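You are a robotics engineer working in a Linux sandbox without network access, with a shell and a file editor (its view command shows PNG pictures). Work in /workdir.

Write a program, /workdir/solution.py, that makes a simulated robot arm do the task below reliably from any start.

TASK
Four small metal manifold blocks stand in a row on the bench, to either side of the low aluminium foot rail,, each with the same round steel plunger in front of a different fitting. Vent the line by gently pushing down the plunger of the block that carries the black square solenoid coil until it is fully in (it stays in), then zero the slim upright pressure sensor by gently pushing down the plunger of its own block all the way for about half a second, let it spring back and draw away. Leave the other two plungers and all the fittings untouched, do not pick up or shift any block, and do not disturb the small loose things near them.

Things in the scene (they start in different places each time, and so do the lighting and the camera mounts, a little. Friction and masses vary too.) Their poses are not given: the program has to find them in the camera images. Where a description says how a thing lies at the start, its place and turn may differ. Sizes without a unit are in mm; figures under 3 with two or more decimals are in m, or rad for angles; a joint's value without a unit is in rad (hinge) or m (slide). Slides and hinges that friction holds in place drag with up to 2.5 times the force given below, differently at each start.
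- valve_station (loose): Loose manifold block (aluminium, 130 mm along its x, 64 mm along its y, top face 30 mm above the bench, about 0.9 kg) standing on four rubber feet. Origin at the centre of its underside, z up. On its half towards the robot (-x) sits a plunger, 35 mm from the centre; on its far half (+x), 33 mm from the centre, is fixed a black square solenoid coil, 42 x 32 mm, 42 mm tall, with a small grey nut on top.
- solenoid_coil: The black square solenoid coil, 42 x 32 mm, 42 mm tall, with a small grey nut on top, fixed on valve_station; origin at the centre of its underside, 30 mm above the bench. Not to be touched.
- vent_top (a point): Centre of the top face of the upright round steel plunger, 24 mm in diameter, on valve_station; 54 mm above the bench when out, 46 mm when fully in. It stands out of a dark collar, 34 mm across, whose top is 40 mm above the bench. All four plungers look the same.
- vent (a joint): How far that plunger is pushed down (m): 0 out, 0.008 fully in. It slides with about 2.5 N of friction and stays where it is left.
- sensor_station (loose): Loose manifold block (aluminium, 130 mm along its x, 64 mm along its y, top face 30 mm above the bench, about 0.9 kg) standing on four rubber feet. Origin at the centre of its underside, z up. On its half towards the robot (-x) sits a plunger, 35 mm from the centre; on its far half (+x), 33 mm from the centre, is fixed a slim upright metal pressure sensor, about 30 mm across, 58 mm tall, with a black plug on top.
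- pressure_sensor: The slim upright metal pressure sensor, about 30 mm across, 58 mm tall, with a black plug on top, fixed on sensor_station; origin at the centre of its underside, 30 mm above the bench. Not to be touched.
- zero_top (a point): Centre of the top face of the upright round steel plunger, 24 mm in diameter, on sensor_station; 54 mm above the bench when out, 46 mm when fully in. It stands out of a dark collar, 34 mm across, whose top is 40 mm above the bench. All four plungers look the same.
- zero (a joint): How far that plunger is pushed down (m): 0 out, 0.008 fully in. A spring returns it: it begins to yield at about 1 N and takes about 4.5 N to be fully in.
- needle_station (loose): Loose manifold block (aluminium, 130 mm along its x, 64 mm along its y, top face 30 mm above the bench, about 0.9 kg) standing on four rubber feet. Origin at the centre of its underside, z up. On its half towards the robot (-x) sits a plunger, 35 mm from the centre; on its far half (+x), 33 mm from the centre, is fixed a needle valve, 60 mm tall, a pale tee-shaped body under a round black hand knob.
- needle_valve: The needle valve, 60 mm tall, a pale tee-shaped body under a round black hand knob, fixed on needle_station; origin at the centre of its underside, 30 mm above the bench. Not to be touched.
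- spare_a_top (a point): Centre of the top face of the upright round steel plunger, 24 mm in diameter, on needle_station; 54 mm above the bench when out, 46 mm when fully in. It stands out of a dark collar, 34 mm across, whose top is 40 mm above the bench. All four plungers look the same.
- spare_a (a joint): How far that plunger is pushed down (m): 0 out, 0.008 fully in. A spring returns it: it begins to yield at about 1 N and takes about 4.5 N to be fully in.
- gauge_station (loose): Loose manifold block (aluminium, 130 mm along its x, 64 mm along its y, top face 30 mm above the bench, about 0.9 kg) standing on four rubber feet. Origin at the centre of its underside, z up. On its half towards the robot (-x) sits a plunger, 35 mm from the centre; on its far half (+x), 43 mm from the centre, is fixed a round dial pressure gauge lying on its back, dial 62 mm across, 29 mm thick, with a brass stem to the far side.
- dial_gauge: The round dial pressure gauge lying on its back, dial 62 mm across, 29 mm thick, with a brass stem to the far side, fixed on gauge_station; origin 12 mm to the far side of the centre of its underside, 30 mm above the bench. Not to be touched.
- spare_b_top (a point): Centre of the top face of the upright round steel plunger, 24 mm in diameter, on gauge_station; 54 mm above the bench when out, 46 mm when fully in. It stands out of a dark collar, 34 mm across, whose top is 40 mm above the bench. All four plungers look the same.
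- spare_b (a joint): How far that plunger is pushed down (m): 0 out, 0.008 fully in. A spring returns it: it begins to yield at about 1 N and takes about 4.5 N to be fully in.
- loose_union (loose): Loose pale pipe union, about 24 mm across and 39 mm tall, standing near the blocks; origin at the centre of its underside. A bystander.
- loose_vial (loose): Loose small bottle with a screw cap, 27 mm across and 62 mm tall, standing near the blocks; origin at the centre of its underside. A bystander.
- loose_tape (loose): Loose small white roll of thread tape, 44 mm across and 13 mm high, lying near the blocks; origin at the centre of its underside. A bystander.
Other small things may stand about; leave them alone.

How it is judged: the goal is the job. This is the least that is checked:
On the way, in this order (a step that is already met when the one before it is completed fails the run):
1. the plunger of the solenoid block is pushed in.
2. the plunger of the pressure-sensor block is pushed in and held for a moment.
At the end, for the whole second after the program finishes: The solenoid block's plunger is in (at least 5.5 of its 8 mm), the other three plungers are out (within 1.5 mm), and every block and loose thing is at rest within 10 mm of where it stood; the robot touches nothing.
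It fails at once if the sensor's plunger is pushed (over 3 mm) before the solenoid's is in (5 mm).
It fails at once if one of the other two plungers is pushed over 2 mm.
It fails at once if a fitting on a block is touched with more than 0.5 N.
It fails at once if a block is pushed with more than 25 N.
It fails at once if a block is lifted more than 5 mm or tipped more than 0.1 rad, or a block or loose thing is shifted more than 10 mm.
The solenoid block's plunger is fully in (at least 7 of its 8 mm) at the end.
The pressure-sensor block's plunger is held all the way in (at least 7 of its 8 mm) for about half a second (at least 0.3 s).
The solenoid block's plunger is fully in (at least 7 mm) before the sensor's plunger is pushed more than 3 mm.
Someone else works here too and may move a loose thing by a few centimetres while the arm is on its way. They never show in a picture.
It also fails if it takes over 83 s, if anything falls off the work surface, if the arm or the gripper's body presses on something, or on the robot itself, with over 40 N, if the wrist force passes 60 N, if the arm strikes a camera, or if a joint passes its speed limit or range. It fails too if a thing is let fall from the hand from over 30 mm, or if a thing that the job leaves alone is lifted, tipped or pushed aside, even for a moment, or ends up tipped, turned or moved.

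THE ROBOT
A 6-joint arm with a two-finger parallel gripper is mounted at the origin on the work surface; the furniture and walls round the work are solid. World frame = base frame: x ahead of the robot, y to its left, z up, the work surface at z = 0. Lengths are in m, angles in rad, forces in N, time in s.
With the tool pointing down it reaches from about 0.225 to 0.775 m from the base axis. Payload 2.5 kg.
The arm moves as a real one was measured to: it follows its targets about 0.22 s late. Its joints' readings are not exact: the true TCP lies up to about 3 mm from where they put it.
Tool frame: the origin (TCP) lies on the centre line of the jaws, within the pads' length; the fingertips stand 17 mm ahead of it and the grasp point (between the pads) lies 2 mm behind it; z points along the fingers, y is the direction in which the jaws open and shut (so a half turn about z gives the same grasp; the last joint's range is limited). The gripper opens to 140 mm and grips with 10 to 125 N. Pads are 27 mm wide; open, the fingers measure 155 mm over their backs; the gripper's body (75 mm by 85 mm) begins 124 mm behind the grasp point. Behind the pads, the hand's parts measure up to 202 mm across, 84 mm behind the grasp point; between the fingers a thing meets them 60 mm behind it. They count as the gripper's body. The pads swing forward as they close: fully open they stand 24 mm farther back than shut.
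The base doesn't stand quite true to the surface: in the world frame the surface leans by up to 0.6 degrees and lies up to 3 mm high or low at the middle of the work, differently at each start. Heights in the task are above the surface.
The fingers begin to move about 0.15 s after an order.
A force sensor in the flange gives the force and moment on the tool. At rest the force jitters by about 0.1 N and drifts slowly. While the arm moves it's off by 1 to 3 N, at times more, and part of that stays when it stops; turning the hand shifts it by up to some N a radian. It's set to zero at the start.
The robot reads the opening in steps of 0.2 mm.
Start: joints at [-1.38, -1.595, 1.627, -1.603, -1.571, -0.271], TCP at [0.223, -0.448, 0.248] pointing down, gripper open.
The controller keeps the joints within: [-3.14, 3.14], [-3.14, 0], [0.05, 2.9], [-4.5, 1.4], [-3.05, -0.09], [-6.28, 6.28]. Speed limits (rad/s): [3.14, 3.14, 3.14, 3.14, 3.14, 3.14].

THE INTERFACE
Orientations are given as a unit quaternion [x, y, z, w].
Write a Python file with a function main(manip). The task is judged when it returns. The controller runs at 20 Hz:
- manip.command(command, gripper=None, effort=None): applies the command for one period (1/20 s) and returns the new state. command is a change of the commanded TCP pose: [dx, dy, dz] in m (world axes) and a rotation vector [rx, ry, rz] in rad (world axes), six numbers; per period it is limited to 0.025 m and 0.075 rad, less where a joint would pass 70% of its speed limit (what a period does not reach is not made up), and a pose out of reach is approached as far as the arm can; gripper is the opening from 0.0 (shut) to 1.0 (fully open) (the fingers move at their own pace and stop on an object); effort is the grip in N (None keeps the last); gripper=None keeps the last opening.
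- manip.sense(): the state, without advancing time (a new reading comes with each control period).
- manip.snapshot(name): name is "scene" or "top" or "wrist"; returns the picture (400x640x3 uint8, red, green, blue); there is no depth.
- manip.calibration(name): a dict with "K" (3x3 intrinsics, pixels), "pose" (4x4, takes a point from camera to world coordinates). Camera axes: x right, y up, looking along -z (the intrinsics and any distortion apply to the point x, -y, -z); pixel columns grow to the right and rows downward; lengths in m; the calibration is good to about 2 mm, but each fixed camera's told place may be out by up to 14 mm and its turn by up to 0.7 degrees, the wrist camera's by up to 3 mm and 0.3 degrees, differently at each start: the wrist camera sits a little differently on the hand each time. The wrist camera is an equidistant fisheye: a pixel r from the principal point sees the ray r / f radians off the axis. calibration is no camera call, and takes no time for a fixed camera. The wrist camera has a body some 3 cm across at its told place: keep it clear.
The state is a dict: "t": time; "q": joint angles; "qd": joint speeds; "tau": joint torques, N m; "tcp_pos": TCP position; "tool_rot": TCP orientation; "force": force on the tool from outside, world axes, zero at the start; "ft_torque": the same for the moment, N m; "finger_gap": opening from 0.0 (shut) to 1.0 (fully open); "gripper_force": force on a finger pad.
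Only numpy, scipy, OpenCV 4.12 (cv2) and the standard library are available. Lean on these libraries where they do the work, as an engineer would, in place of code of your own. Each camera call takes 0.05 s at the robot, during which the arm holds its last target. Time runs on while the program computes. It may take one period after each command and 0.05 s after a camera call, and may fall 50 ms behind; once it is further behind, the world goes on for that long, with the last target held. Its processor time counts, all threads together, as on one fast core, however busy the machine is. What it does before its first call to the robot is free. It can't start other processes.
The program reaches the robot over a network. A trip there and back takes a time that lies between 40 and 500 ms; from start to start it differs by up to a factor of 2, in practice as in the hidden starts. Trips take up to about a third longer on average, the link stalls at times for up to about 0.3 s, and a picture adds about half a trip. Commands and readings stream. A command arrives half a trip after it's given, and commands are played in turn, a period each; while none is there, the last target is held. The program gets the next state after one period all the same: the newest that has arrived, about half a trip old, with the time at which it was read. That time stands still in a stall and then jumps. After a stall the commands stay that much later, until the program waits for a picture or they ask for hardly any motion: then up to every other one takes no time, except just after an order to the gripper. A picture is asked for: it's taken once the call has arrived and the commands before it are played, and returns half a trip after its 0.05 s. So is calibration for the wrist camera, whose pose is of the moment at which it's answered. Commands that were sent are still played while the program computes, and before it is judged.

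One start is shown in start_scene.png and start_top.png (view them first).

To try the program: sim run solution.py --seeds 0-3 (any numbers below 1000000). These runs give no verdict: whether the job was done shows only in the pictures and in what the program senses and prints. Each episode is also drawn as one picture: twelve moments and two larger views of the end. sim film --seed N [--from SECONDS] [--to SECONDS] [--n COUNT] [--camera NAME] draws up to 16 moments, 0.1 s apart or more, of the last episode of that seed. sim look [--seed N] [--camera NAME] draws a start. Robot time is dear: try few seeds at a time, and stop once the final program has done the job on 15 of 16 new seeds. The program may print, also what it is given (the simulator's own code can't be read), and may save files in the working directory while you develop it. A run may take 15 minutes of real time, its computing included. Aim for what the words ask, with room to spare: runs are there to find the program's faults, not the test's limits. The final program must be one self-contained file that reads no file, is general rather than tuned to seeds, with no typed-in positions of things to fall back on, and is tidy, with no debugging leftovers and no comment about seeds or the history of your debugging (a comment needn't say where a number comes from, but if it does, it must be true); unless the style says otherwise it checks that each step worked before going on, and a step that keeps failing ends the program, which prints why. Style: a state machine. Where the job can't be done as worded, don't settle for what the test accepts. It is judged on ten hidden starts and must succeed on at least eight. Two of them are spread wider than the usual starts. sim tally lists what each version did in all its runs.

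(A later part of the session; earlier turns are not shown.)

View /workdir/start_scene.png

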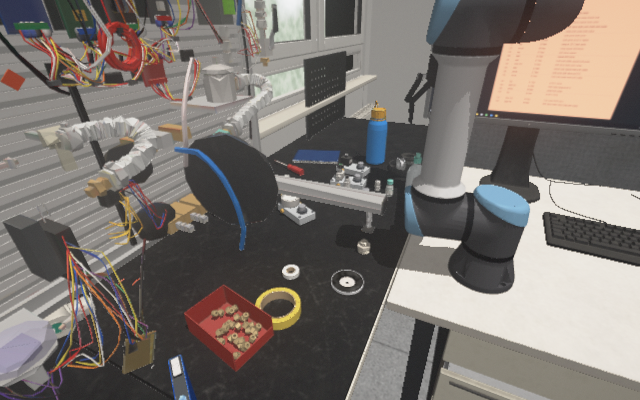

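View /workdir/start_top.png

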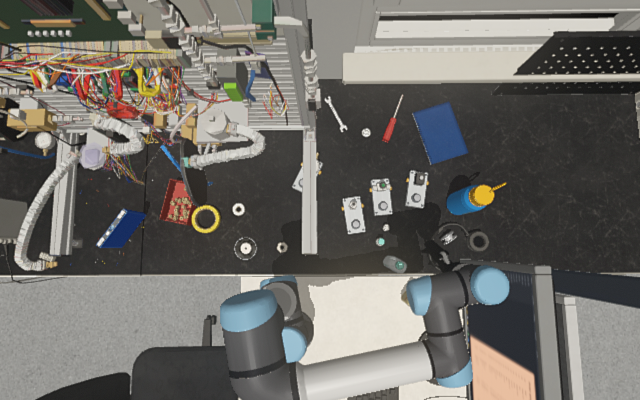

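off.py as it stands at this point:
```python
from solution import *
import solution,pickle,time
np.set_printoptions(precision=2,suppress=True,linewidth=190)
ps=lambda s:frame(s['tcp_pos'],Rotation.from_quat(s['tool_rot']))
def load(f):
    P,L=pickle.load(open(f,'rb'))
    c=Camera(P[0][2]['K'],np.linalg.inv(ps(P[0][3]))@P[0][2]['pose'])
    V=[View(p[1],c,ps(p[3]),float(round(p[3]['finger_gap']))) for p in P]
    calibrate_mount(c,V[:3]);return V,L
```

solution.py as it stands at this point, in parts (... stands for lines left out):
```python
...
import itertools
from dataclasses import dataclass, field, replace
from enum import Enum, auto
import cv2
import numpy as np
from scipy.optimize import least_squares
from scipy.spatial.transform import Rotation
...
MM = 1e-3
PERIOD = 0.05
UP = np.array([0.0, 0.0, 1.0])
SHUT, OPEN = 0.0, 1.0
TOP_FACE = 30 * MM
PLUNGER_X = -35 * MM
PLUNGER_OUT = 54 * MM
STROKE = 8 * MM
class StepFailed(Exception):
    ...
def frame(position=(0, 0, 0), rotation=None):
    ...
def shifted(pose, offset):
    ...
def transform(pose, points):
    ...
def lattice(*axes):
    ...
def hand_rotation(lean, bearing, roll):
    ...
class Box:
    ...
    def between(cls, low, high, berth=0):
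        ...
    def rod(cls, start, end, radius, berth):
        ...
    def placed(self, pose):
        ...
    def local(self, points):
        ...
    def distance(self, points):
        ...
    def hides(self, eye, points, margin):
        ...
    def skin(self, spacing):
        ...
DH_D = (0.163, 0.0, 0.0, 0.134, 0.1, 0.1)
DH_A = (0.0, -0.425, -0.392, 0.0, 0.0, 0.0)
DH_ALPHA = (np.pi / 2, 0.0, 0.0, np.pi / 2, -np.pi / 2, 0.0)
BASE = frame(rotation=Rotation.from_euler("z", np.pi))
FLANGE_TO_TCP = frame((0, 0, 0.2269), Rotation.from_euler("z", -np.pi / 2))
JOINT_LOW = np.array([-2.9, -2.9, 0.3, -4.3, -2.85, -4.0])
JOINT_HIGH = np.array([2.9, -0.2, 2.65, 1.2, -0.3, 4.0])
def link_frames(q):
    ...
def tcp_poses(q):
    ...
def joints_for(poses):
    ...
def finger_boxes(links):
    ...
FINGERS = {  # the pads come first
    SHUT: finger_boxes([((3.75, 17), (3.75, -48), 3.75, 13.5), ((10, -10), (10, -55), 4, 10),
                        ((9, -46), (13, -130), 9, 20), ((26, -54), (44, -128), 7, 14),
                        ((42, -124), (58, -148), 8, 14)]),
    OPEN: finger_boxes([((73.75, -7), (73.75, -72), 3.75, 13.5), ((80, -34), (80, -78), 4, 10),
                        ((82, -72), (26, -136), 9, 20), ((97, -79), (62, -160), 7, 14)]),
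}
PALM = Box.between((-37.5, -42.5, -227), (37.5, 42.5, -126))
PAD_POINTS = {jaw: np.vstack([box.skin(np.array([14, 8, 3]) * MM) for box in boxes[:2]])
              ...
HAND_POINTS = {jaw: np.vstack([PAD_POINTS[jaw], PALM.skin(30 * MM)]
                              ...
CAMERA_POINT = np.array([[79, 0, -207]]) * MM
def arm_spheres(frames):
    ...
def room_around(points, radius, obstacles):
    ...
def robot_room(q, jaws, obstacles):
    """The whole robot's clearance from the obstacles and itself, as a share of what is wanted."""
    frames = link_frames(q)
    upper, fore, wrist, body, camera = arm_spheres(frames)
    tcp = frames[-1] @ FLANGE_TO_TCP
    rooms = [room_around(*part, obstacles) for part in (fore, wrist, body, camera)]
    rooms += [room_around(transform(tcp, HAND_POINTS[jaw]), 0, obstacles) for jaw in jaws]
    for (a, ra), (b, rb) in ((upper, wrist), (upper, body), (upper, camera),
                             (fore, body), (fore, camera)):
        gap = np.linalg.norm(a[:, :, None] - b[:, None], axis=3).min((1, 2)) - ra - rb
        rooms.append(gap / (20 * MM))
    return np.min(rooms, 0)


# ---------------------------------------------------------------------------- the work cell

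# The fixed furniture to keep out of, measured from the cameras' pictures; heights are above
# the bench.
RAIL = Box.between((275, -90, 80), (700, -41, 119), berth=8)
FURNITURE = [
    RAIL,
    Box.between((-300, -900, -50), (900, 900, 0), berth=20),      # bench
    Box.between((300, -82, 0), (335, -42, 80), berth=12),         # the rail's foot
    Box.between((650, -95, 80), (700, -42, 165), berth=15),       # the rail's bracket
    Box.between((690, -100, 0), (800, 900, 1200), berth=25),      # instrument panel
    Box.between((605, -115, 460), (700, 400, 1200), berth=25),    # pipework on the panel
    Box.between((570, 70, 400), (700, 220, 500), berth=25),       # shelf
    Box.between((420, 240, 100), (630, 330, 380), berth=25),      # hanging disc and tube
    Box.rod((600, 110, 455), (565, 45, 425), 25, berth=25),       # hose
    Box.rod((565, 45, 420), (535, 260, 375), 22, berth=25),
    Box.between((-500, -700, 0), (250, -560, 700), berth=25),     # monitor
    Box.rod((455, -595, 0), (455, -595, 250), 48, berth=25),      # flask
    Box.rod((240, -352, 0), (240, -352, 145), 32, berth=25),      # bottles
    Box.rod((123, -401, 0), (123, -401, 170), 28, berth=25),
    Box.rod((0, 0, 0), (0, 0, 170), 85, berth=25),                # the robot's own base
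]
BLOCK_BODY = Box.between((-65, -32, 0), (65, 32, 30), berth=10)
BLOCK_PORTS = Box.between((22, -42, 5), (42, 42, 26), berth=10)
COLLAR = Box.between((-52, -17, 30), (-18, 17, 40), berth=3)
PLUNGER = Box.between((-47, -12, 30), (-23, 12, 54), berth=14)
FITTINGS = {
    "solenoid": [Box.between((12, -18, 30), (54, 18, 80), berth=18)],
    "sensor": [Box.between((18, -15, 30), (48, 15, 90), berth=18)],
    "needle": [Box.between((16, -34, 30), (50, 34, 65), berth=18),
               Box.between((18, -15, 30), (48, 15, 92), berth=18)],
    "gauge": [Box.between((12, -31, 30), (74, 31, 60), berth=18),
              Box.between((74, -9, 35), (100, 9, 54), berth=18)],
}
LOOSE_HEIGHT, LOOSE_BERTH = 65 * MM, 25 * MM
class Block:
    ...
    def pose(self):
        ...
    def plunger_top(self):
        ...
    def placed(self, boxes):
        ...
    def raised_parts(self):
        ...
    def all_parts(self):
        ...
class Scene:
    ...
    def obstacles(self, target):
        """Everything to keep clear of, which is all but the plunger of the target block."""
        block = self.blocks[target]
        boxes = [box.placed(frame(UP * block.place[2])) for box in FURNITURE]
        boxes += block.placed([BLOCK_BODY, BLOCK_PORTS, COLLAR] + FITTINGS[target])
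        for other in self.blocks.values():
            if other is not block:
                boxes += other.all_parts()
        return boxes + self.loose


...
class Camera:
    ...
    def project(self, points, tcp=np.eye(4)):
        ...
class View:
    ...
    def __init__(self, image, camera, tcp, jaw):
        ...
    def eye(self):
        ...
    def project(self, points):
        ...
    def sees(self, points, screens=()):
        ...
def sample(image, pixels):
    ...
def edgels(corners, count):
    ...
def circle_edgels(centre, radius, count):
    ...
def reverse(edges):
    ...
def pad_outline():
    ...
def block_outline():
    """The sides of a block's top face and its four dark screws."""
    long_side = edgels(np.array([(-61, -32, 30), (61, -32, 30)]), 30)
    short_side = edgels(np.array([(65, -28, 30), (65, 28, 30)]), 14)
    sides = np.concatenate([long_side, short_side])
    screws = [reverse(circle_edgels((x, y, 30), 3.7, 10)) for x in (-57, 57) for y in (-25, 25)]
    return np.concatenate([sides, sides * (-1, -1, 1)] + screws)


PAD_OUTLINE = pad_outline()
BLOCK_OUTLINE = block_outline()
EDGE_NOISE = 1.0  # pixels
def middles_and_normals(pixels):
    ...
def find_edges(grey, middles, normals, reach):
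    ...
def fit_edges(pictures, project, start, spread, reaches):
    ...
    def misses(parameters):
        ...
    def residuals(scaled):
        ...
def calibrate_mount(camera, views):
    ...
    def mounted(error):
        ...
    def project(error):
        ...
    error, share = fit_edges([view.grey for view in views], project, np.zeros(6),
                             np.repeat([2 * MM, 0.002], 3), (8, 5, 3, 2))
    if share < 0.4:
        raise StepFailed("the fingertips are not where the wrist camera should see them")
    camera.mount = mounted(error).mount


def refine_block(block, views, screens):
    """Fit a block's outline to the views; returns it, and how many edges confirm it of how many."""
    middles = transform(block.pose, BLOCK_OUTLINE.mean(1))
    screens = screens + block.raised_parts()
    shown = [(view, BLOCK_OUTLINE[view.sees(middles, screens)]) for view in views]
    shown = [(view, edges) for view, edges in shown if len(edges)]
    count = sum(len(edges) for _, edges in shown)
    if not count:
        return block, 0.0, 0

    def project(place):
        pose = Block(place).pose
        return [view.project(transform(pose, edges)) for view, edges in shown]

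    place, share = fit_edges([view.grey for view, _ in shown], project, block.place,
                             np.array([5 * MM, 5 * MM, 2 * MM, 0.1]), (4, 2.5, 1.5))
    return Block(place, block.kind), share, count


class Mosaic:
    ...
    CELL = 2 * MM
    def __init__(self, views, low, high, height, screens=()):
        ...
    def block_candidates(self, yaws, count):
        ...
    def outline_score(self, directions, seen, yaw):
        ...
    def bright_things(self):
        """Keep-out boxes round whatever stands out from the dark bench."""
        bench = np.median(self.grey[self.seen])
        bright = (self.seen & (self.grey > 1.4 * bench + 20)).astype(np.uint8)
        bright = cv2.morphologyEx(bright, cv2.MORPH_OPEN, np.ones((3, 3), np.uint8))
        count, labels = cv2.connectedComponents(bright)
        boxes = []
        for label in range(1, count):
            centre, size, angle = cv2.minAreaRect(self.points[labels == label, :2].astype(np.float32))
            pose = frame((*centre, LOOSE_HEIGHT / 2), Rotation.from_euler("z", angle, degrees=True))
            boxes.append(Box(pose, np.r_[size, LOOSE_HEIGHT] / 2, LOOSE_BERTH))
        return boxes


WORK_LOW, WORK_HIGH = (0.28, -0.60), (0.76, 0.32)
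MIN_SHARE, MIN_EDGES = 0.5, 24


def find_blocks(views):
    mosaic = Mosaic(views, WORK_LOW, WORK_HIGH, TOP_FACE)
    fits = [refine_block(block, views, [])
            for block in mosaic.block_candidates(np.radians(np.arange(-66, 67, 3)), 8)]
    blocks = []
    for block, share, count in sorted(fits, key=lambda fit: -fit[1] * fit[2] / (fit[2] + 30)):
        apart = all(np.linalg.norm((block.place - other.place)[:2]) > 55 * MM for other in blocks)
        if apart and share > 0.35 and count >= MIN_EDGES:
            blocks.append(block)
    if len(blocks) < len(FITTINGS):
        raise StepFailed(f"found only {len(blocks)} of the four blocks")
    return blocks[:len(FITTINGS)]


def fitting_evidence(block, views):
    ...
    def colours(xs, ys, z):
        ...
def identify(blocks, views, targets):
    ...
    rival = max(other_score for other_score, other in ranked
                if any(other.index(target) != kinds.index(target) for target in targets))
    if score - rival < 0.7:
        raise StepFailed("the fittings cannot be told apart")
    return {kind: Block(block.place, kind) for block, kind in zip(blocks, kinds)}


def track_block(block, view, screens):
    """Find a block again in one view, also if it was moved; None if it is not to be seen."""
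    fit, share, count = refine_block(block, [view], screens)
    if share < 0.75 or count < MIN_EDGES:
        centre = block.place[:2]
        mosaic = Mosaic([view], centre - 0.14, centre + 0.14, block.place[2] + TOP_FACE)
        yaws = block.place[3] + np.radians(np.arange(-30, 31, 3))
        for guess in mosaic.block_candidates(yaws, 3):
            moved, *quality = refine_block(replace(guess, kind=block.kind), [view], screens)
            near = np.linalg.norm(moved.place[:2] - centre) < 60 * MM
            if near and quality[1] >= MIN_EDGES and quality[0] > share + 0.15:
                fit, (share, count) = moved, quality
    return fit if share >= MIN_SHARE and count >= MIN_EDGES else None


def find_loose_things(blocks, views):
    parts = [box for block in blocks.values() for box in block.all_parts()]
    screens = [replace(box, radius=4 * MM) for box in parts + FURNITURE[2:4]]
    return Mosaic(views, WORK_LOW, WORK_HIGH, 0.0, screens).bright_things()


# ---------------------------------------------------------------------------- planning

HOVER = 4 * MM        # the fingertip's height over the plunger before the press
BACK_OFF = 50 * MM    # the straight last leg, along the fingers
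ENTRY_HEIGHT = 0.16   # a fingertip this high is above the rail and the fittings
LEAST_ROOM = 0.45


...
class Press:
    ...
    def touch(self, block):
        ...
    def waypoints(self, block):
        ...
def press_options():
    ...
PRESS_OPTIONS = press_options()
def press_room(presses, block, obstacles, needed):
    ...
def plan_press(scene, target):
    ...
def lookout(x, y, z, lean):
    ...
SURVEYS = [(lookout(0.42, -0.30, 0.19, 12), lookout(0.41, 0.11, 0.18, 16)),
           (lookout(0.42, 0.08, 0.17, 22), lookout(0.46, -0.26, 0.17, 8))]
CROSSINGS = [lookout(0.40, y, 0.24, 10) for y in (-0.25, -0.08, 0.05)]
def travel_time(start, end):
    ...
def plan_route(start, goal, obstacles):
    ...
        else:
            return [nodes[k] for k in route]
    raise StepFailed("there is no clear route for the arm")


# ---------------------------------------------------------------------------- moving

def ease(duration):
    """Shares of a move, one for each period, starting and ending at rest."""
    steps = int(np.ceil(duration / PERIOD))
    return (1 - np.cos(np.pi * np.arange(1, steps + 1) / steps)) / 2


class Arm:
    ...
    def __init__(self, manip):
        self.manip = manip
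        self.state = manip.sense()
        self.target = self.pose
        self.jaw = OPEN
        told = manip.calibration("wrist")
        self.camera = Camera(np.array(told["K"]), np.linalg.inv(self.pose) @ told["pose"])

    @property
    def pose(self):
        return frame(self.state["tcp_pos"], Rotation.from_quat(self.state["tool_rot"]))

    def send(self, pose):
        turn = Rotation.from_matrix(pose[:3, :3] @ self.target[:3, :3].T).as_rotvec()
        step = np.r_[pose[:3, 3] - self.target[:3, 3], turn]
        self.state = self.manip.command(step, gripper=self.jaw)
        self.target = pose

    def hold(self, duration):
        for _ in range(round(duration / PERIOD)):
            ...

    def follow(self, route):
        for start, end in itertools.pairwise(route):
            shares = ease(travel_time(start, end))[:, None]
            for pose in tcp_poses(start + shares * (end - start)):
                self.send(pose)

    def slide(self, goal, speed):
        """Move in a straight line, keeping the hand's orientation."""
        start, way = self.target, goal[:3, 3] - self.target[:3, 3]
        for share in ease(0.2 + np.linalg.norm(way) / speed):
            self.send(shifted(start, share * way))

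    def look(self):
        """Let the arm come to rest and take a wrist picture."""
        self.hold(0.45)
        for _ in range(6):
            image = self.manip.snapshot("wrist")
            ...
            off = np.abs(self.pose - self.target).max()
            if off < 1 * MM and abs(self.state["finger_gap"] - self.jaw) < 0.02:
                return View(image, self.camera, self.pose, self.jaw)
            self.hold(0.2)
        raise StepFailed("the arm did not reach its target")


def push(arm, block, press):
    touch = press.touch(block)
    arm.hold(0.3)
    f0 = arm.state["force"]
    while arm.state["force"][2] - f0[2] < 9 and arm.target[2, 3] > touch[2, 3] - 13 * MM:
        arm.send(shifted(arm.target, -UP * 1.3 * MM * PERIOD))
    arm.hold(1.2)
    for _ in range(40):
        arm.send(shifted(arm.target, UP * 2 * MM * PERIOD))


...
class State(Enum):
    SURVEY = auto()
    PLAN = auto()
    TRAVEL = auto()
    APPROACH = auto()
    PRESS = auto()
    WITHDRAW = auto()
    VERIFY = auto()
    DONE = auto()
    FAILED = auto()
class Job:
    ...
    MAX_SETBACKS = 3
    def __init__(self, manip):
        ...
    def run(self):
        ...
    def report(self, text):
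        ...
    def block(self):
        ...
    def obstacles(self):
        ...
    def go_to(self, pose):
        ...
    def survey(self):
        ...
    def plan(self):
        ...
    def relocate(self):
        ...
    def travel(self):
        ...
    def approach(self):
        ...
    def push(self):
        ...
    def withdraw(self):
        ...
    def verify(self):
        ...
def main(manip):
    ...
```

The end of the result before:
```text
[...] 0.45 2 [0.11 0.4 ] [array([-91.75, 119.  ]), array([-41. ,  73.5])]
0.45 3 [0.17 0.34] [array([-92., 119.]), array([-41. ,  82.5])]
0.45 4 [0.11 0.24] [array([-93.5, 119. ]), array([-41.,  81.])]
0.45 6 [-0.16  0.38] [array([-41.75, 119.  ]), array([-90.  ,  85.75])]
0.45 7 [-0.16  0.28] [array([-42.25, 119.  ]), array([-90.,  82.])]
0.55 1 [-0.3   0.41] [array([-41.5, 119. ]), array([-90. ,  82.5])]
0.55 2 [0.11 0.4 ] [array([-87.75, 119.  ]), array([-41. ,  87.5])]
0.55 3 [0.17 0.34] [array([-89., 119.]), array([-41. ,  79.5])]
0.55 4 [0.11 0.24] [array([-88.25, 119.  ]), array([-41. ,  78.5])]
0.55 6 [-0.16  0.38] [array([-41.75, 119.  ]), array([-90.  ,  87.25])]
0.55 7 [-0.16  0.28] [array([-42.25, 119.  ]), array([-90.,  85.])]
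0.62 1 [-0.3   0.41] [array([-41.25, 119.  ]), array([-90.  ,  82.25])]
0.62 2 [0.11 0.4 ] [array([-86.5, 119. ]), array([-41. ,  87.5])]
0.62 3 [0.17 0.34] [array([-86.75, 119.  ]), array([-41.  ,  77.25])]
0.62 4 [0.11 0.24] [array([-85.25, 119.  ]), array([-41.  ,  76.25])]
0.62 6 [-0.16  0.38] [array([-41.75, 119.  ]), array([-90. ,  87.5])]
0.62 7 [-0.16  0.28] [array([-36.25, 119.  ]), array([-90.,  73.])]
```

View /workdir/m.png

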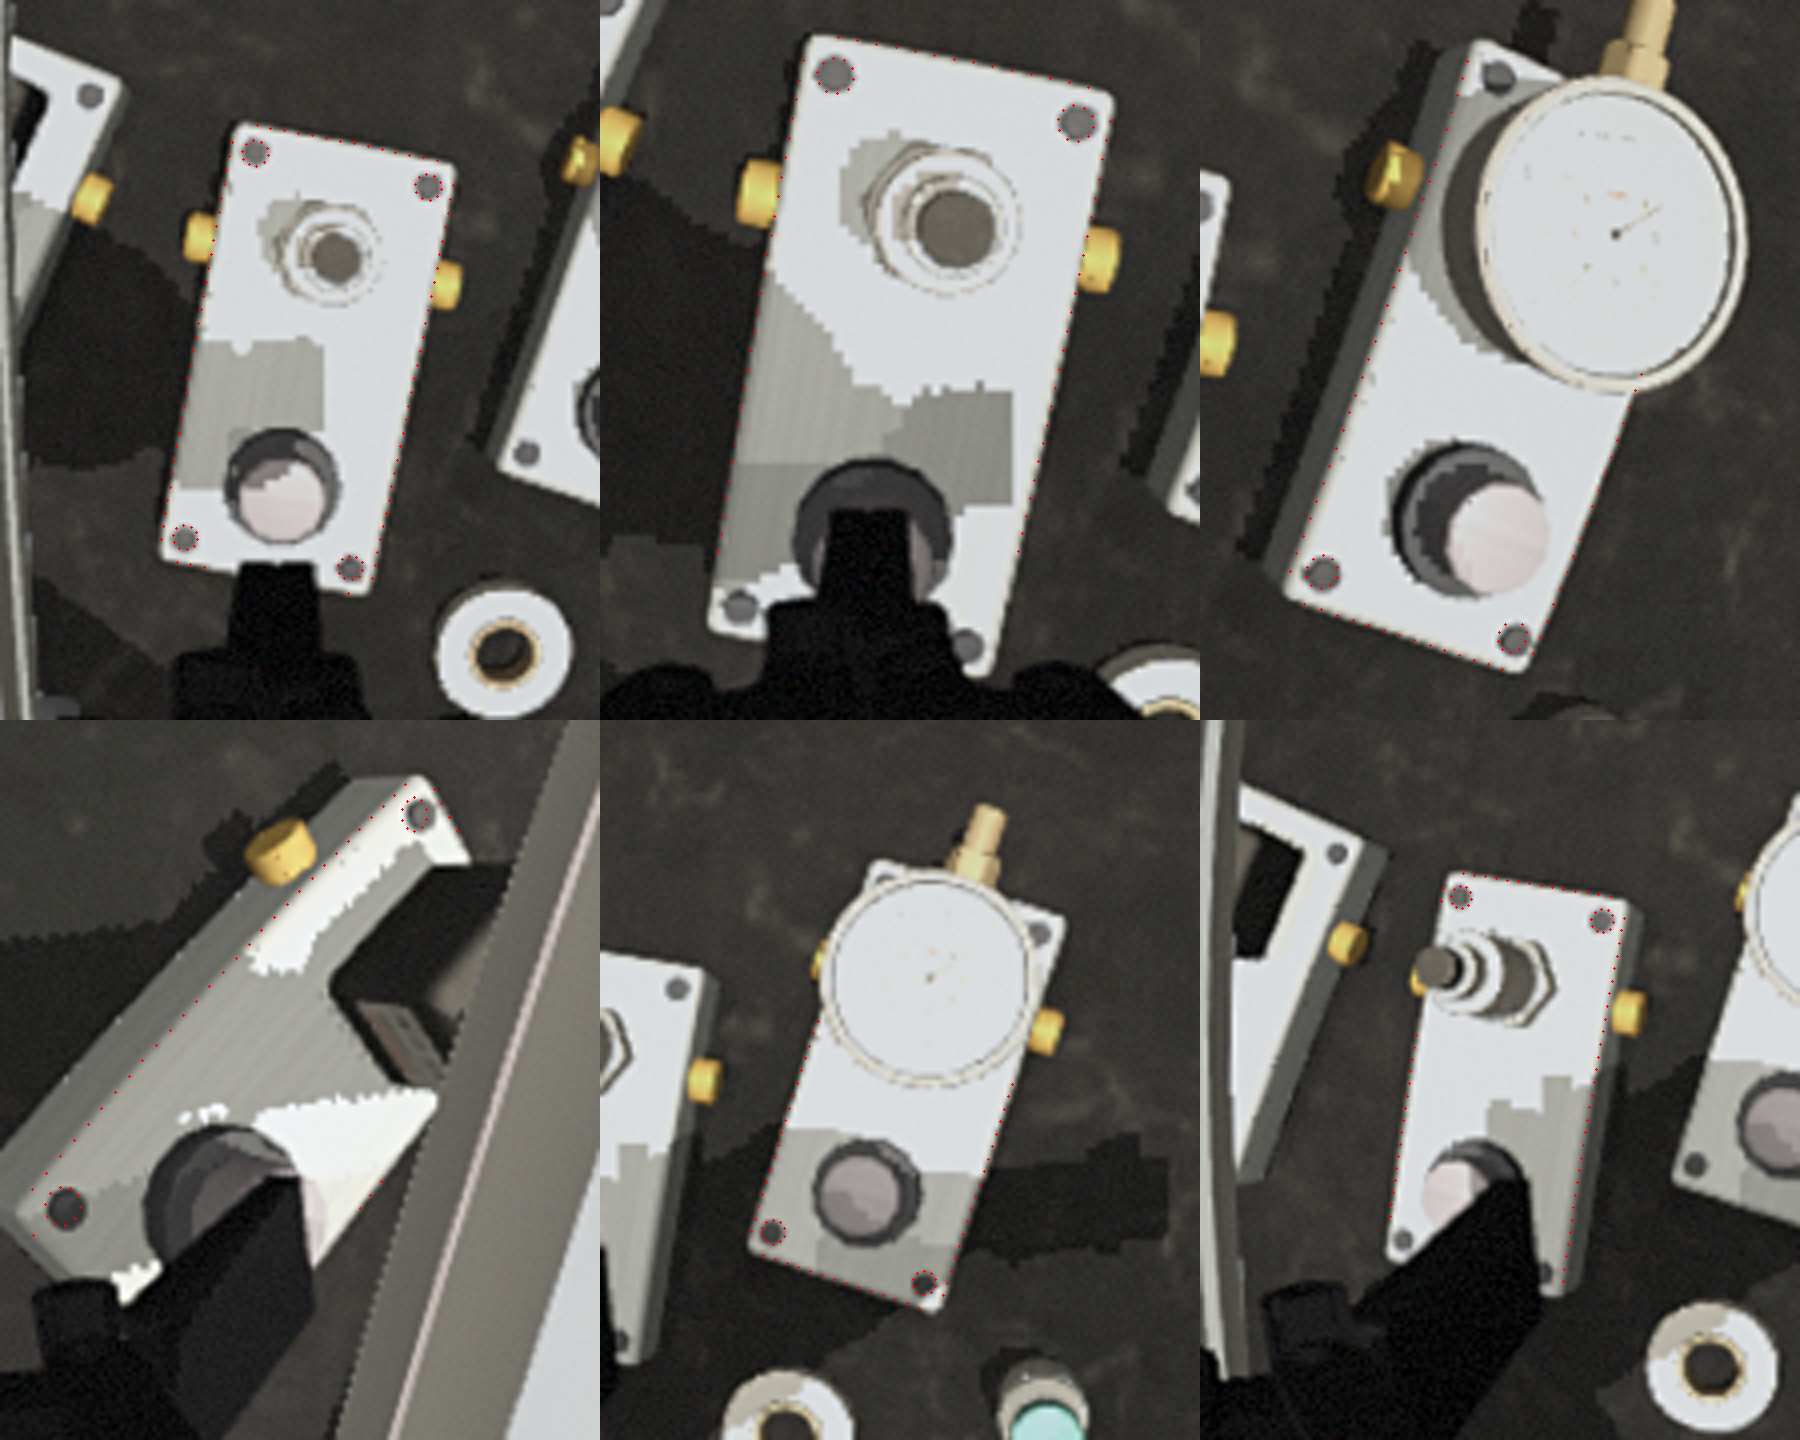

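```bash
cd /workdir; sed -i 's/edgels(np.array(\[(-61, -32, 30), (61, -32, 30)\]), 30)/edgels(np.array([(-61, -31.7, 30), (61, -31.7, 30)]), 30)/; s/(65, -28, 30), (65, 28, 30)/(64.7, -28, 30), (64.7, 28, 30)/; s/circle_edgels((x, y, 30), 3.7, 10)/circle_edgels((x, y, 30.5), 3.8, 10)/' solution.py
cat > t10.py <<'E'
from off import *
V,L=load('d/r000.pk');c=V[0].camera
P,_=pickle.load(open('d/e1.pk','rb'))
W=[View(P[i][1],c,ps(P[i][3]),0.) for i in (2,9)]
y,z=np.meshgrid(np.arange(-.025,-.105,-.00025),np.arange(.13,.06,-.00025))
rows=[]
for x in (.38,.44,.50,.56,.61):
  out=[]
  for v in (V[2],V[4],W[1],V[7],V[1],W[0]):
    im=np.mean([sample(v.colour,v.project(np.stack([y*0+xx,y,z],-1))) for xx in np.linspace(x-.008,x+.008,7)],0)[...,::-1]
    im=(255*(im/255)**.7).astype('u1').copy()
    cv2.rectangle(im,(64,44),(260,200),(0,0,255))
    for k in range(0,280,40): cv2.putText(im,str(130-k//4),(0,k),0,.35,(0,255,255))
    out.append(im)
  rows.append(np.hstack(out))
cv2.imwrite('m.png',np.vstack(rows))
B=identify(find_blocks(V[1:3]),V[1:3],['solenoid','sensor'])
for k,vs in (('sensor',[V[6]]),('sensor',[V[7]]),('solenoid',[V[3]]),('solenoid',[V[4]]),('sensor',V[1:3])):
    b,sh,n=refine_block(B[k],vs,[]);print(k,b.place*1e3,sh,n)
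E
python3 t10.py
```

View /workdir/m.png

```text
sensor [ 446.08 -159.64   -0.24 -186.71] 0.8389830508474576 118
sensor [ 446.52 -160.05   -1.32 -186.42] 0.8928571428571429 84
solenoid [ 482.87  -52.81   -1.07 -430.06] 0.9305555555555556 72
solenoid [ 483.85  -52.69   -1.46 -427.71] 0.7796610169491526 59
sensor [ 445.65 -159.7    -1.94 -183.82] 0.8275862068965517 116
```

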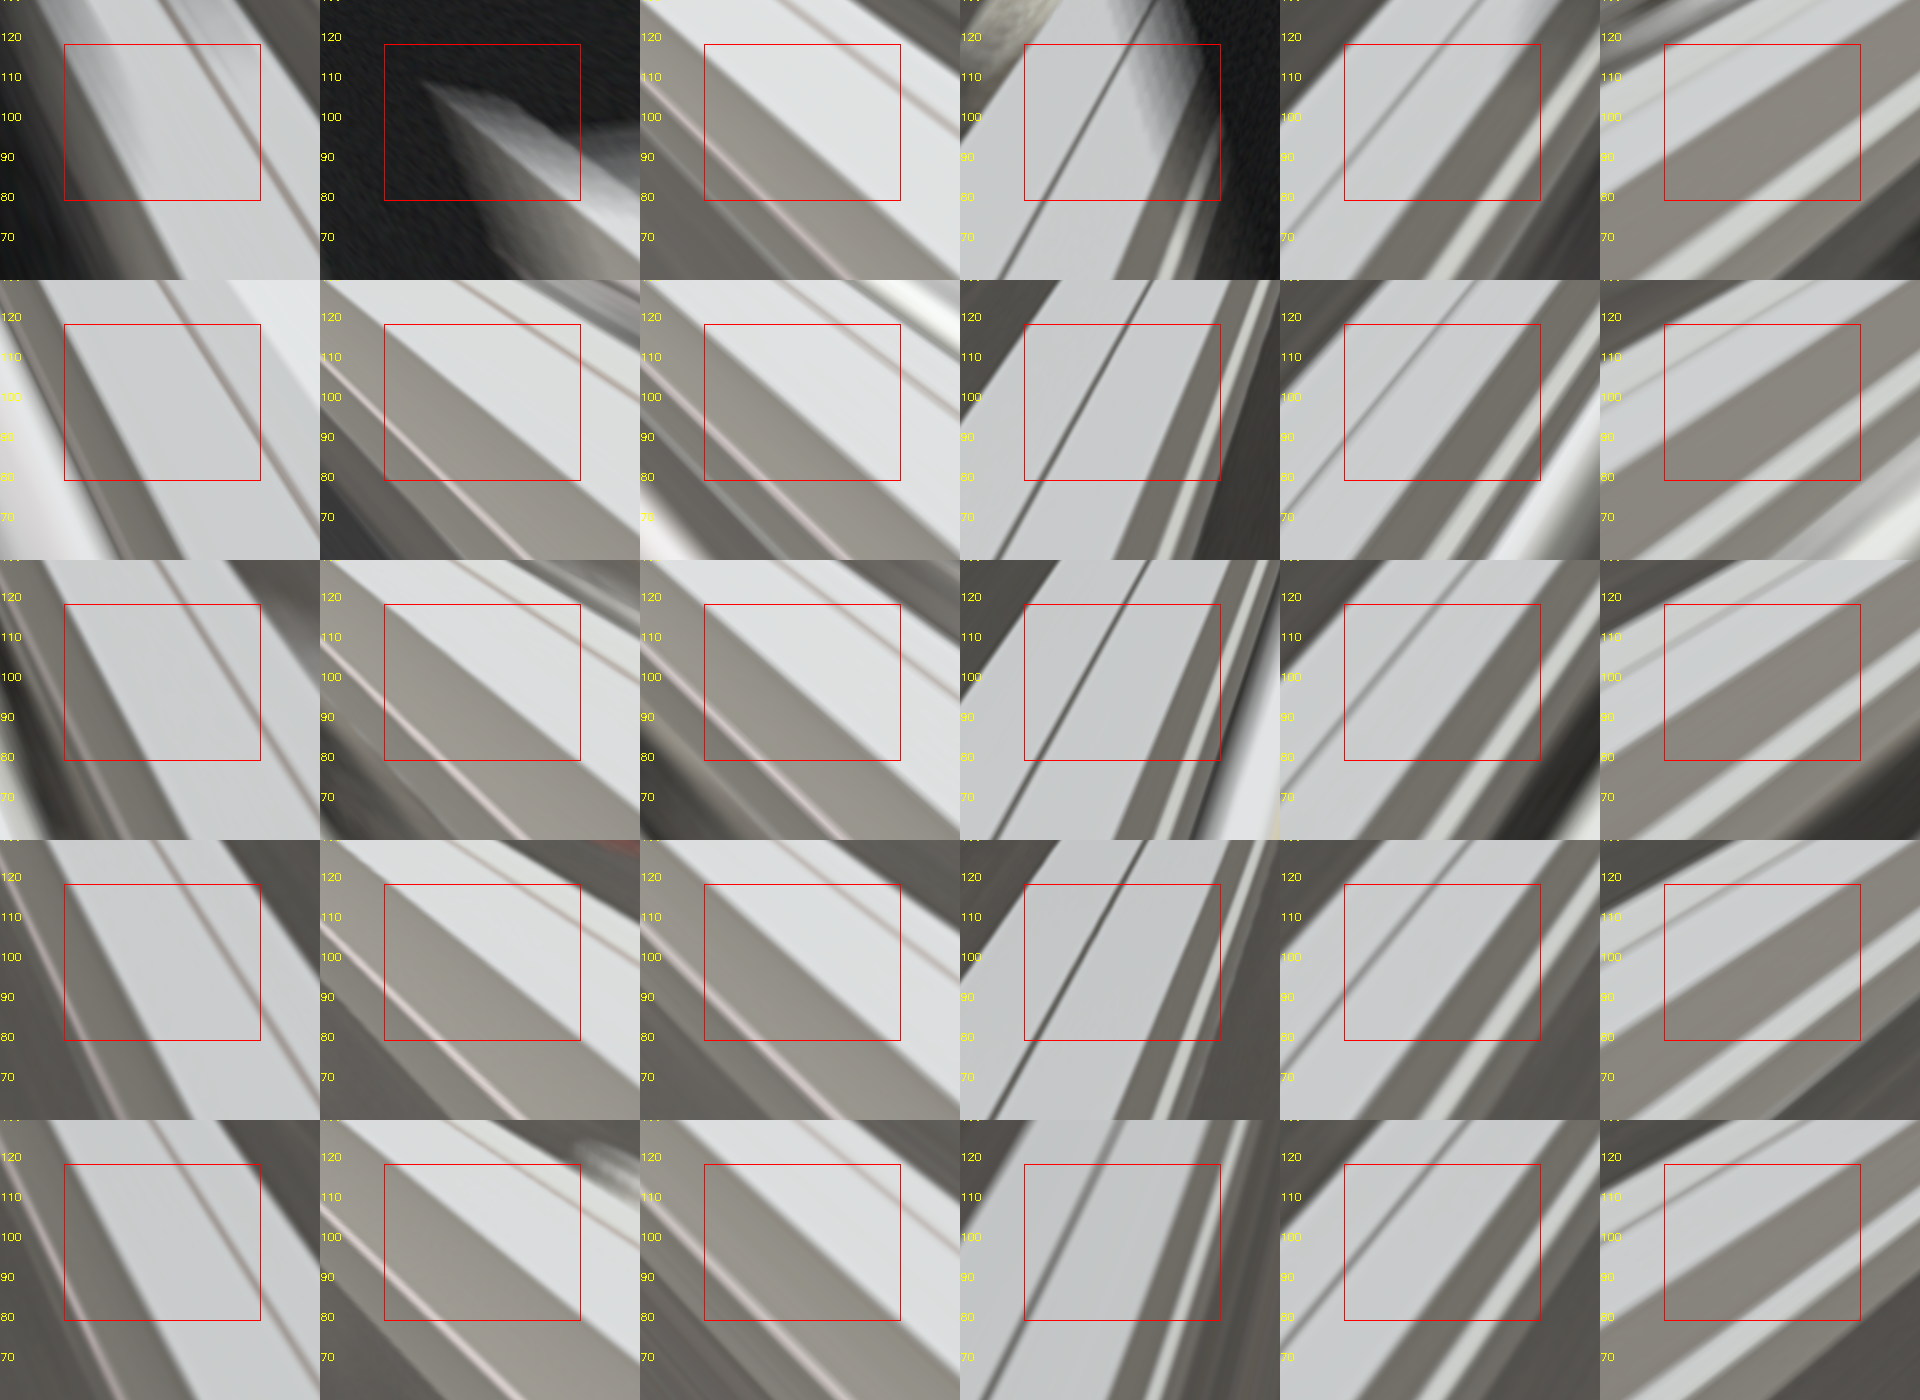

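```bash
cd /workdir; python3 - <<'E'
s=open('solution.py').read()
s=s[:s.index("\ndef push(arm")]
def rep(a,b):
    global s
    assert s.count(a)==1,a
    s=s.replace(a,b)
rep('''    def slide(self, goal, speed):
        """Move in a straight line, keeping the hand's orientation."""
        start, way = self.target, goal[:3, 3] - self.target[:3, 3]
        for share in ease(0.2 + np.linalg.norm(way) / speed):
            self.send(shifted(start, share * way))
''','''    def slide(self, goal, speed, max_force=np.inf):
        """Move in a straight line, keeping the hand's orientation."""
        start, way = self.target, goal[:3, 3] - self.target[:3, 3]
        wrist_force = self.state["force"]
        for share in ease(0.2 + np.linalg.norm(way) / speed):
            self.send(shifted(start, share * way))
            wrist_change = np.linalg.norm(self.state["force"] - wrist_force)
            if max(self.pad_force, wrist_change - WRIST_FORCE_ERROR) > max_force:
                raise StepFailed("the hand met unexpected resistance")
''')
rep('''    def send(self, pose):''','''    @property
    def pad_force(self):
        """The force on the two pads together."""
        return 2 * self.state["gripper_force"]

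    def send(self, pose):''')
rep('''        self.target = pose

''','''        self.target = pose
        self.trace.append((self.state["t"], self.state["tcp_pos"][2], self.pad_force))

''')
rep('''        self.jaw = OPEN
''','''        self.jaw = OPEN
        self.trace = []  # time, TCP height and pad force of each reading
''')
rep('''def ease(duration):''','''WRIST_FORCE_ERROR = 6.0


def ease(duration):''')
rep('''def refine_block(block, views, screens):
    """Fit a block's outline to the views; returns it, and how many edges confirm it of how many."""
    middles = transform(block.pose, BLOCK_OUTLINE.mean(1))
    screens = screens + block.raised_parts()
''','''def refine_block(block, views, height_spread=2 * MM):
    """Fit a block's outline; returns the block, the share of edges found and the number in view."""
    middles = transform(block.pose, BLOCK_OUTLINE.mean(1))
    screens = block.raised_parts()
''')
rep("np.array([5 * MM, 5 * MM, 2 * MM, 0.1])","np.array([5 * MM, 5 * MM, height_spread, 0.1])")
rep("refine_block(block, views, [])","refine_block(block, views)")
rep("def track_block(block, view, screens):","def track_block(block, view):")
rep("refine_block(block, [view], screens)","refine_block(block, [view])")
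rep("kind=block.kind), [view], screens)","kind=block.kind), [view])")
rep("if share < 0.75 or count","if share < 0.7 or count")
rep('''def find_loose_things(blocks, views):
    parts = [box for block in blocks.values() for box in block.all_parts()]
    screens = [replace(box, radius=4 * MM) for box in parts + FURNITURE[2:4]]
    return Mosaic(views, WORK_LOW, WORK_HIGH, 0.0, screens).bright_things()
''','''def find_loose_things(blocks, views, low=WORK_LOW, high=WORK_HIGH):
    known = FURNITURE + [box for block in blocks.values() for box in block.all_parts()]
    screens = [replace(box, radius=box.radius + 4 * MM) for box in known]
    return Mosaic(views, low, high, 0.0, screens).bright_things()
''')
rep('''    Box.between((-300, -900, -50), (900, 900, 0), berth=20),      # bench
''','')
rep("RAIL = Box.between((275, -90, 80), (700, -41, 119), berth=8)","BENCH = Box.between((-300, -900, -50), (900, 900, 0), berth=20)\nRAIL = Box.between((275, -90, 80), (700, -41, 120), berth=8)")
rep("for box in FURNITURE]\n","for box in [BENCH] + FURNITURE]\n")
rep('''        bench = np.median(self.grey[self.seen])
''','''        typical = np.median(self.grey[self.seen])
        filled = np.where(self.seen, self.grey, 255).astype(np.uint8)
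        glare = cv2.morphologyEx(filled, cv2.MORPH_OPEN, np.ones((51, 51), np.uint8))
        bench = np.clip(glare, typical, 2 * typical)
''')
s+='''
# ---------------------------------------------------------------------------- pressing

TOUCH_FORCE = 0.4
MAX_PUSH_FORCE = 17.0
FEEL_SPEED, PUSH_SPEED = 3 * MM, 8 * MM
FEEL_DEPTH = 4 * MM  # how far below the expected top of the plunger to feel for it


@dataclass
class Task:
    kind: str
    overtravel: float  # past the end stop; the arm gives about 1 mm under 12 N
    hold: float
    springs_back: bool


TASKS = [Task("solenoid", overtravel=0.7 * MM, hold=0.5, springs_back=False),
         Task("sensor", overtravel=0.55 * MM, hold=0.5, springs_back=True)]


def feel_for_plunger(arm, expected):
    """Lower the fingertip until it touches; returns the TCP height at first touch."""
    arm.trace.clear()
    floor = expected - FEEL_DEPTH
    for _ in range(round(((HOVER + FEEL_DEPTH) / FEEL_SPEED + 2) / PERIOD)):
        arm.send(shifted(arm.target, -UP * min(FEEL_SPEED * PERIOD, arm.target[2, 3] - floor)))
        if arm.pad_force > TOUCH_FORCE:
            if len(arm.trace) < 2:
                raise StepFailed("the finger touched something above the plunger")
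            (_, free, _), (_, touching, _) = arm.trace[-2:]
            return max((free + touching) / 2, free - 0.2 * MM)
    raise StepFailed("the finger did not meet the plunger")


@dataclass
class Stroke:
    """What was felt while a plunger was pushed down and let go."""
    depth: float
    peak_force: float
    met_stop: bool
    time_in: float
    followed_to: float  # the least depth at which the plunger still bore on the rising finger

    @classmethod
    def from_trace(cls, trace, top):
        times, heights, forces = np.array(trace).T
        depths = top - heights
        deepest = depths.argmax()
        sliding = forces[:deepest][depths[:deepest] < STROKE - 1 * MM].max(initial=0)
        fully_in = times[depths > STROKE - 0.3 * MM]
        bearing = depths[deepest:][forces[deepest:] > TOUCH_FORCE]
        return cls(depth=depths[deepest], peak_force=forces.max(),
                   met_stop=len(fully_in) > 0 and forces.max() > sliding + 1.5,
                   time_in=np.ptp(fully_in) if len(fully_in) else 0.0,
                   followed_to=bearing.min(initial=STROKE))


def push_plunger(arm, top, overtravel, hold):
    """Push one stroke down from the TCP height `top`, hold, and rise clear again.

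    Readings come too late to stop on, so the stroke is measured out and checked afterwards.
    """
    def at(height):
        return shifted(arm.target, UP * (height - arm.target[2, 3]))

    arm.trace.clear()
    arm.slide(at(top - STROKE - overtravel), PUSH_SPEED, MAX_PUSH_FORCE)
    arm.hold(hold)
    arm.slide(at(top + 3 * MM), PUSH_SPEED)
    for _ in range(round(3 / PERIOD)):
        if arm.state["tcp_pos"][2] > top + 1.5 * MM:
            return Stroke.from_trace(arm.trace, top)
        arm.hold(PERIOD)
    raise StepFailed("the finger did not rise from the plunger")


# ---------------------------------------------------------------------------- the job

class State(Enum):
    SURVEY = auto()    # find and name the blocks
    PLAN = auto()      # choose how to press the next plunger
    TRAVEL = auto()    # go to the start of the way in
    CHECK = auto()     # look whether anything was moved meanwhile
    APPROACH = auto()  # go in until the fingertip hovers over the plunger
    AIM = auto()       # look once more and correct the aim
    FEEL = auto()      # find the plunger's top by touch
    PUSH = auto()      # push it home and let go
    WITHDRAW = auto()  # go back out the way the hand came in
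    ABORT = auto()     # draw away and give up
    DONE = auto()
    FAILED = auto()


class Job:
    """The state machine: each handler does one step, checks it, and names the next state."""
    MAX_SETBACKS = 4

    def __init__(self, manip):
        self.arm = Arm(manip)
        self.tasks = list(TASKS)
        self.surveys = itertools.cycle(SURVEYS)
        self.open_hand_views = []
        self.scene = None
        self.press = None
        self.way_out = []
        self.plunger_height = None
        self.setbacks = 0

    def run(self):
        steps = {  # state: its handler, and where to go on when the step fails
            State.SURVEY: (self.survey, State.SURVEY),
            State.PLAN: (self.plan, State.SURVEY),
            State.TRAVEL: (self.travel, State.SURVEY),
            State.CHECK: (self.check, State.SURVEY),
            State.APPROACH: (self.approach, State.WITHDRAW),
            State.AIM: (self.aim, State.WITHDRAW),
            State.FEEL: (self.feel, State.WITHDRAW),
            State.PUSH: (self.push, State.ABORT),
            State.WITHDRAW: (self.withdraw, State.ABORT),
            State.ABORT: (self.abort, State.FAILED),
        }
        state = State.SURVEY
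        while state in steps:
            handler, recovery = steps[state]
            try:
                state = handler()
            except StepFailed as reason:
                state = self.set_back(f"{state.name} failed: {reason}", recovery)
        self.report("the job is done" if state is State.DONE else "the job is NOT done")

    def report(self, text):
        print(f"{self.arm.state['t']:5.1f} s  {text}")

    def set_back(self, reason, recovery):
        self.setbacks += 1
        self.report(reason)
        if self.setbacks <= self.MAX_SETBACKS:
            return recovery
        self.report("giving up after too many setbacks")
        return State.ABORT

    @property
    def task(self):
        return self.tasks[0]

    @property
    def block(self):
        return self.scene.blocks[self.task.kind]

    def obstacles(self):
        return self.scene.obstacles(self.task.kind) if self.scene else [BENCH] + FURNITURE

    def go_to(self, pose, jaw):
        route = plan_route(self.arm.target, pose, self.obstacles())
        self.arm.jaw = jaw
        self.arm.follow(route)

    def survey(self):
        if not self.open_hand_views:
            self.open_hand_views.append(self.arm.look())
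        views = []
        for pose in next(self.surveys):
            self.go_to(pose, OPEN)
            views.append(self.arm.look())
        if self.scene is None:
            self.open_hand_views += views
            calibrate_mount(self.arm.camera, self.open_hand_views)
        blocks = identify(find_blocks(views), views, [task.kind for task in self.tasks])
        self.scene = Scene(blocks, find_loose_things(blocks, views))
        for kind, block in sorted(blocks.items()):
            self.report(f"{kind} block at x, y, z, yaw = {block.place.round(3)}")
        return State.PLAN

    def plan(self):
        self.press = plan_press(self.scene, self.task.kind)
        hand = "shut fingers" if self.press.jaw == SHUT else "one finger"
        lean = np.degrees(np.arccos(-self.press.grip[2, 2]))
        self.report(f"pressing the {self.task.kind} block's plunger with {hand}, "
                    f"{lean:.0f} degrees from upright")
        return State.TRAVEL

    def travel(self):
        self.go_to(self.press.waypoints(self.block)[0], self.press.jaw)
        return State.CHECK

    def check(self):
        view, before = self.arm.look(), self.block
        for kind, block in self.scene.blocks.items():
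            if np.linalg.norm(block.place[:2] - before.place[:2]) < NEIGHBOURHOOD:
                found = track_block(block, view)
                if found is None and block is before:
                    raise StepFailed("the block is not to be seen")
                self.scene.blocks[kind] = found or block
        top = self.block.plunger_top
        self.scene.loose = [box for box in self.scene.loose if not is_near_and_seen(box, top, view)]
        self.scene.loose += find_loose_things(self.scene.blocks, [view],
                                              top[:2] - NEIGHBOURHOOD, top[:2] + NEIGHBOURHOOD)
        if np.linalg.norm(top - before.plunger_top) > 8 * MM:
            return self.set_back("the block has been moved", State.PLAN)
        needed = 0.8 * LEAST_ROOM
        if press_room([self.press], self.block, self.obstacles(), needed)[0] <= needed:
            return self.set_back("the way in is too tight", State.PLAN)
        return State.APPROACH

    def approach(self):
        entry, standoff, hover, _ = self.press.waypoints(self.block)
        self.way_out = [entry]
        self.arm.slide(standoff, 0.10, max_force=1.0)
        self.way_out = [standoff, entry]
        self.arm.slide(hover, 0.05, max_force=1.0)
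        self.way_out = [hover, standoff, entry]
        return State.AIM

    def aim(self):
        block, share, count = refine_block(self.block, [self.arm.look()], height_spread=0.2 * MM)
        shift = np.linalg.norm(block.plunger_top - self.block.plunger_top)
        if share < MIN_SHARE or count < MIN_EDGES or shift > 3 * MM:
            raise StepFailed("the block is not where it was a moment ago")
        self.scene.blocks[self.task.kind] = block
        self.arm.slide(self.press.waypoints(block)[2], 0.01, max_force=1.0)
        return State.FEEL

    def feel(self):
        self.plunger_height = feel_for_plunger(self.arm, self.press.touch(self.block)[2, 3])
        return State.PUSH

    def push(self):
        task = self.task
        stroke = push_plunger(self.arm, self.plunger_height, task.overtravel, task.hold)
        self.report(f"pushed {stroke.depth / MM:.1f} mm with up to {stroke.peak_force:.1f} N, "
                    f"fully in for {stroke.time_in:.2f} s, "
                    f"followed the finger back to {stroke.followed_to / MM:.1f} mm")
        if not stroke.met_stop:
            self.tasks[0] = replace(task, overtravel=task.overtravel + 0.3 * MM)
            return self.set_back("the end stop was not felt", State.PUSH)
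        if task.springs_back and stroke.time_in < 0.35:
            return self.set_back("the plunger was not held for long enough", State.PUSH)
        if (stroke.followed_to < STROKE / 2) != task.springs_back:
            raise StepFailed("the plunger did not spring back" if task.springs_back
                             else "the plunger did not stay in")
        self.tasks.pop(0)
        return State.WITHDRAW

    def draw_away(self):
        while self.way_out:
            self.arm.slide(self.way_out.pop(0), 0.07)

    def withdraw(self):
        self.draw_away()
        if self.arm.pad_force > TOUCH_FORCE:
            raise StepFailed("the finger still touches something")
        return State.PLAN if self.tasks else State.DONE

    def abort(self):
        self.draw_away()
        return State.FAILED


def main(manip):
    Job(manip).run()
'''
rep('''# ---------------------------------------------------------------------------- planning
''','''def is_near_and_seen(box, spot, view):
    centre = box.pose[:3, 3] * (1, 1, 0)
    return np.abs(centre - spot).max() < NEIGHBOURHOOD and view.sees(centre[None])[0]


# ---------------------------------------------------------------------------- planning
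''')
rep("MIN_SHARE, MIN_EDGES = 0.5, 24\n","NEIGHBOURHOOD = 0.18\nMIN_SHARE, MIN_EDGES = 0.5, 24\n")
open('solution.py','w').write(s)
E
cat > syn.py <<'E'
from solution import *
import time,sys
from multiprocessing import Pool
def layout(r):
    B=[]
    for lo,hi in ((-.06,.19),(-.25,-.04),(-.32,-.15),(-.47,-.22)):
        for _ in range(500):
            b=Block(np.array([r.uniform(.43,.61),r.uniform(lo,hi),0,np.clip(r.normal(0,.33),-.8,.8)]))
            sk=replace(BLOCK_BODY,half=np.array([.075,.042,.015])).placed(b.pose).skin(.01)
            if all(BLOCK_BODY.placed(o.pose).distance(sk).min()>.008 for o in B): break
        else: return layout(r)
        B.append(b)
    ks=r.permutation(list(FITTINGS));L=[]
    for _ in range(3):
        for _ in range(100):
            p=np.array([r.uniform(.3,.45),r.uniform(-.35,.25),.0325])
            if all(BLOCK_BODY.placed(o.pose).distance(p)>.045 for o in B):break
        L.append(Box(frame(p),np.array([.022,.018,.0325]),LOOSE_BERTH))
    return Scene({k:Block(b.place,k) for k,b in zip(ks,B)},L)
def one(i):
    sc=layout(np.random.default_rng(i));cur=SURVEYS[0][1];out=[]
    for k in ('solenoid','sensor'):
        t=time.process_time();b=sc.blocks[k]
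        try:
            p=plan_press(sc,k);e=p.waypoints(b)[0];rt=plan_route(cur,e,sc.obstacles(k));cur=e
            out.append((i,b.plunger_top[:2].round(3),'ok',p.jaw,round(np.degrees(np.arccos(-p.grip[2,2]))),round(np.degrees(np.arctan2(-p.grip[1,2],-p.grip[0,2]))),round(press_room([p],b,sc.obstacles(k),0)[0],2),len(rt),round(sum(travel_time(*l) for l in itertools.pairwise(rt)),1),round(time.process_time()-t,1)))
        except StepFailed as e: out.append((i,b.plunger_top[:2].round(3),str(e)[:20],round(time.process_time()-t,1)))
    return out
if __name__=='__main__':
    R=sum(Pool(4).map(one,range(200)),[])
    for r in sorted(R,key=lambda r:r[1][1]):
        if r[2]!='ok' or r[6]<.8 or r[7]>2 or r[-1]>1.5: print(*r)
    print(len({r[0] for r in R if r[2]!='ok'}),'of 200 fail')
E
OMP_NUM_THREADS=1 python3 syn.py
```

```text
/workdir/syn.py:26: RuntimeWarning: invalid value encountered in arccos
  out.append((i,b.plunger_top[:2].round(3),'ok',p.jaw,round(np.degrees(np.arccos(-p.grip[2,2]))),round(np.degrees(np.arctan2(-p.grip[1,2],-p.grip[0,2]))),round(press_room([p],b,sc.obstacles(k),0)[0],2),len(rt),round(sum(travel_time(*l) for l in itertools.pairwise(rt)),1),round(time.process_time()-t,1)))
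/workdir/syn.py:26: RuntimeWarning: invalid value encountered in arccos
  out.append((i,b.plunger_top[:2].round(3),'ok',p.jaw,round(np.degrees(np.arccos(-p.grip[2,2]))),round(np.degrees(np.arctan2(-p.grip[1,2],-p.grip[0,2]))),round(press_room([p],b,sc.obstacles(k),0)[0],2),len(rt),round(sum(travel_time(*l) for l in itertools.pairwise(rt)),1),round(time.process_time()-t,1)))
multiprocessing.pool.RemoteTraceback: 
"""
Traceback (most recent call last):
  File "/workdir/syn.py", line 26, in one
    out.append((i,b.plunger_top[:2].round(3),'ok',p.jaw,round(np.degrees(np.arccos(-p.grip[2,2]))),round(np.degrees(np.arctan2(-p.grip[1,2],-p.grip[0,2]))),round(press_room([p],b,sc.obstacles(k),0)[0],2),len(rt),round(sum(travel_time(*l) for l in itertools.pairwise(rt)),1),round(time.process_time()-t,1)))
                                                        ~~~~~^^^^^^^^^^^^^^^^^^^^^^^^^^^^^^^^^^^^^
ValueError: cannot convert float NaN to integer
"""

The above exception was the direct cause of the following exception:

Traceback (most recent call last):
  File "/workdir/syn.py", line 30, in <module>
    R=sum(Pool(4).map(one,range(200)),[])
          ~~~~~~~~~~~^^^^^^^^^^^^^^^^
ValueError: cannot convert float NaN to integer
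```

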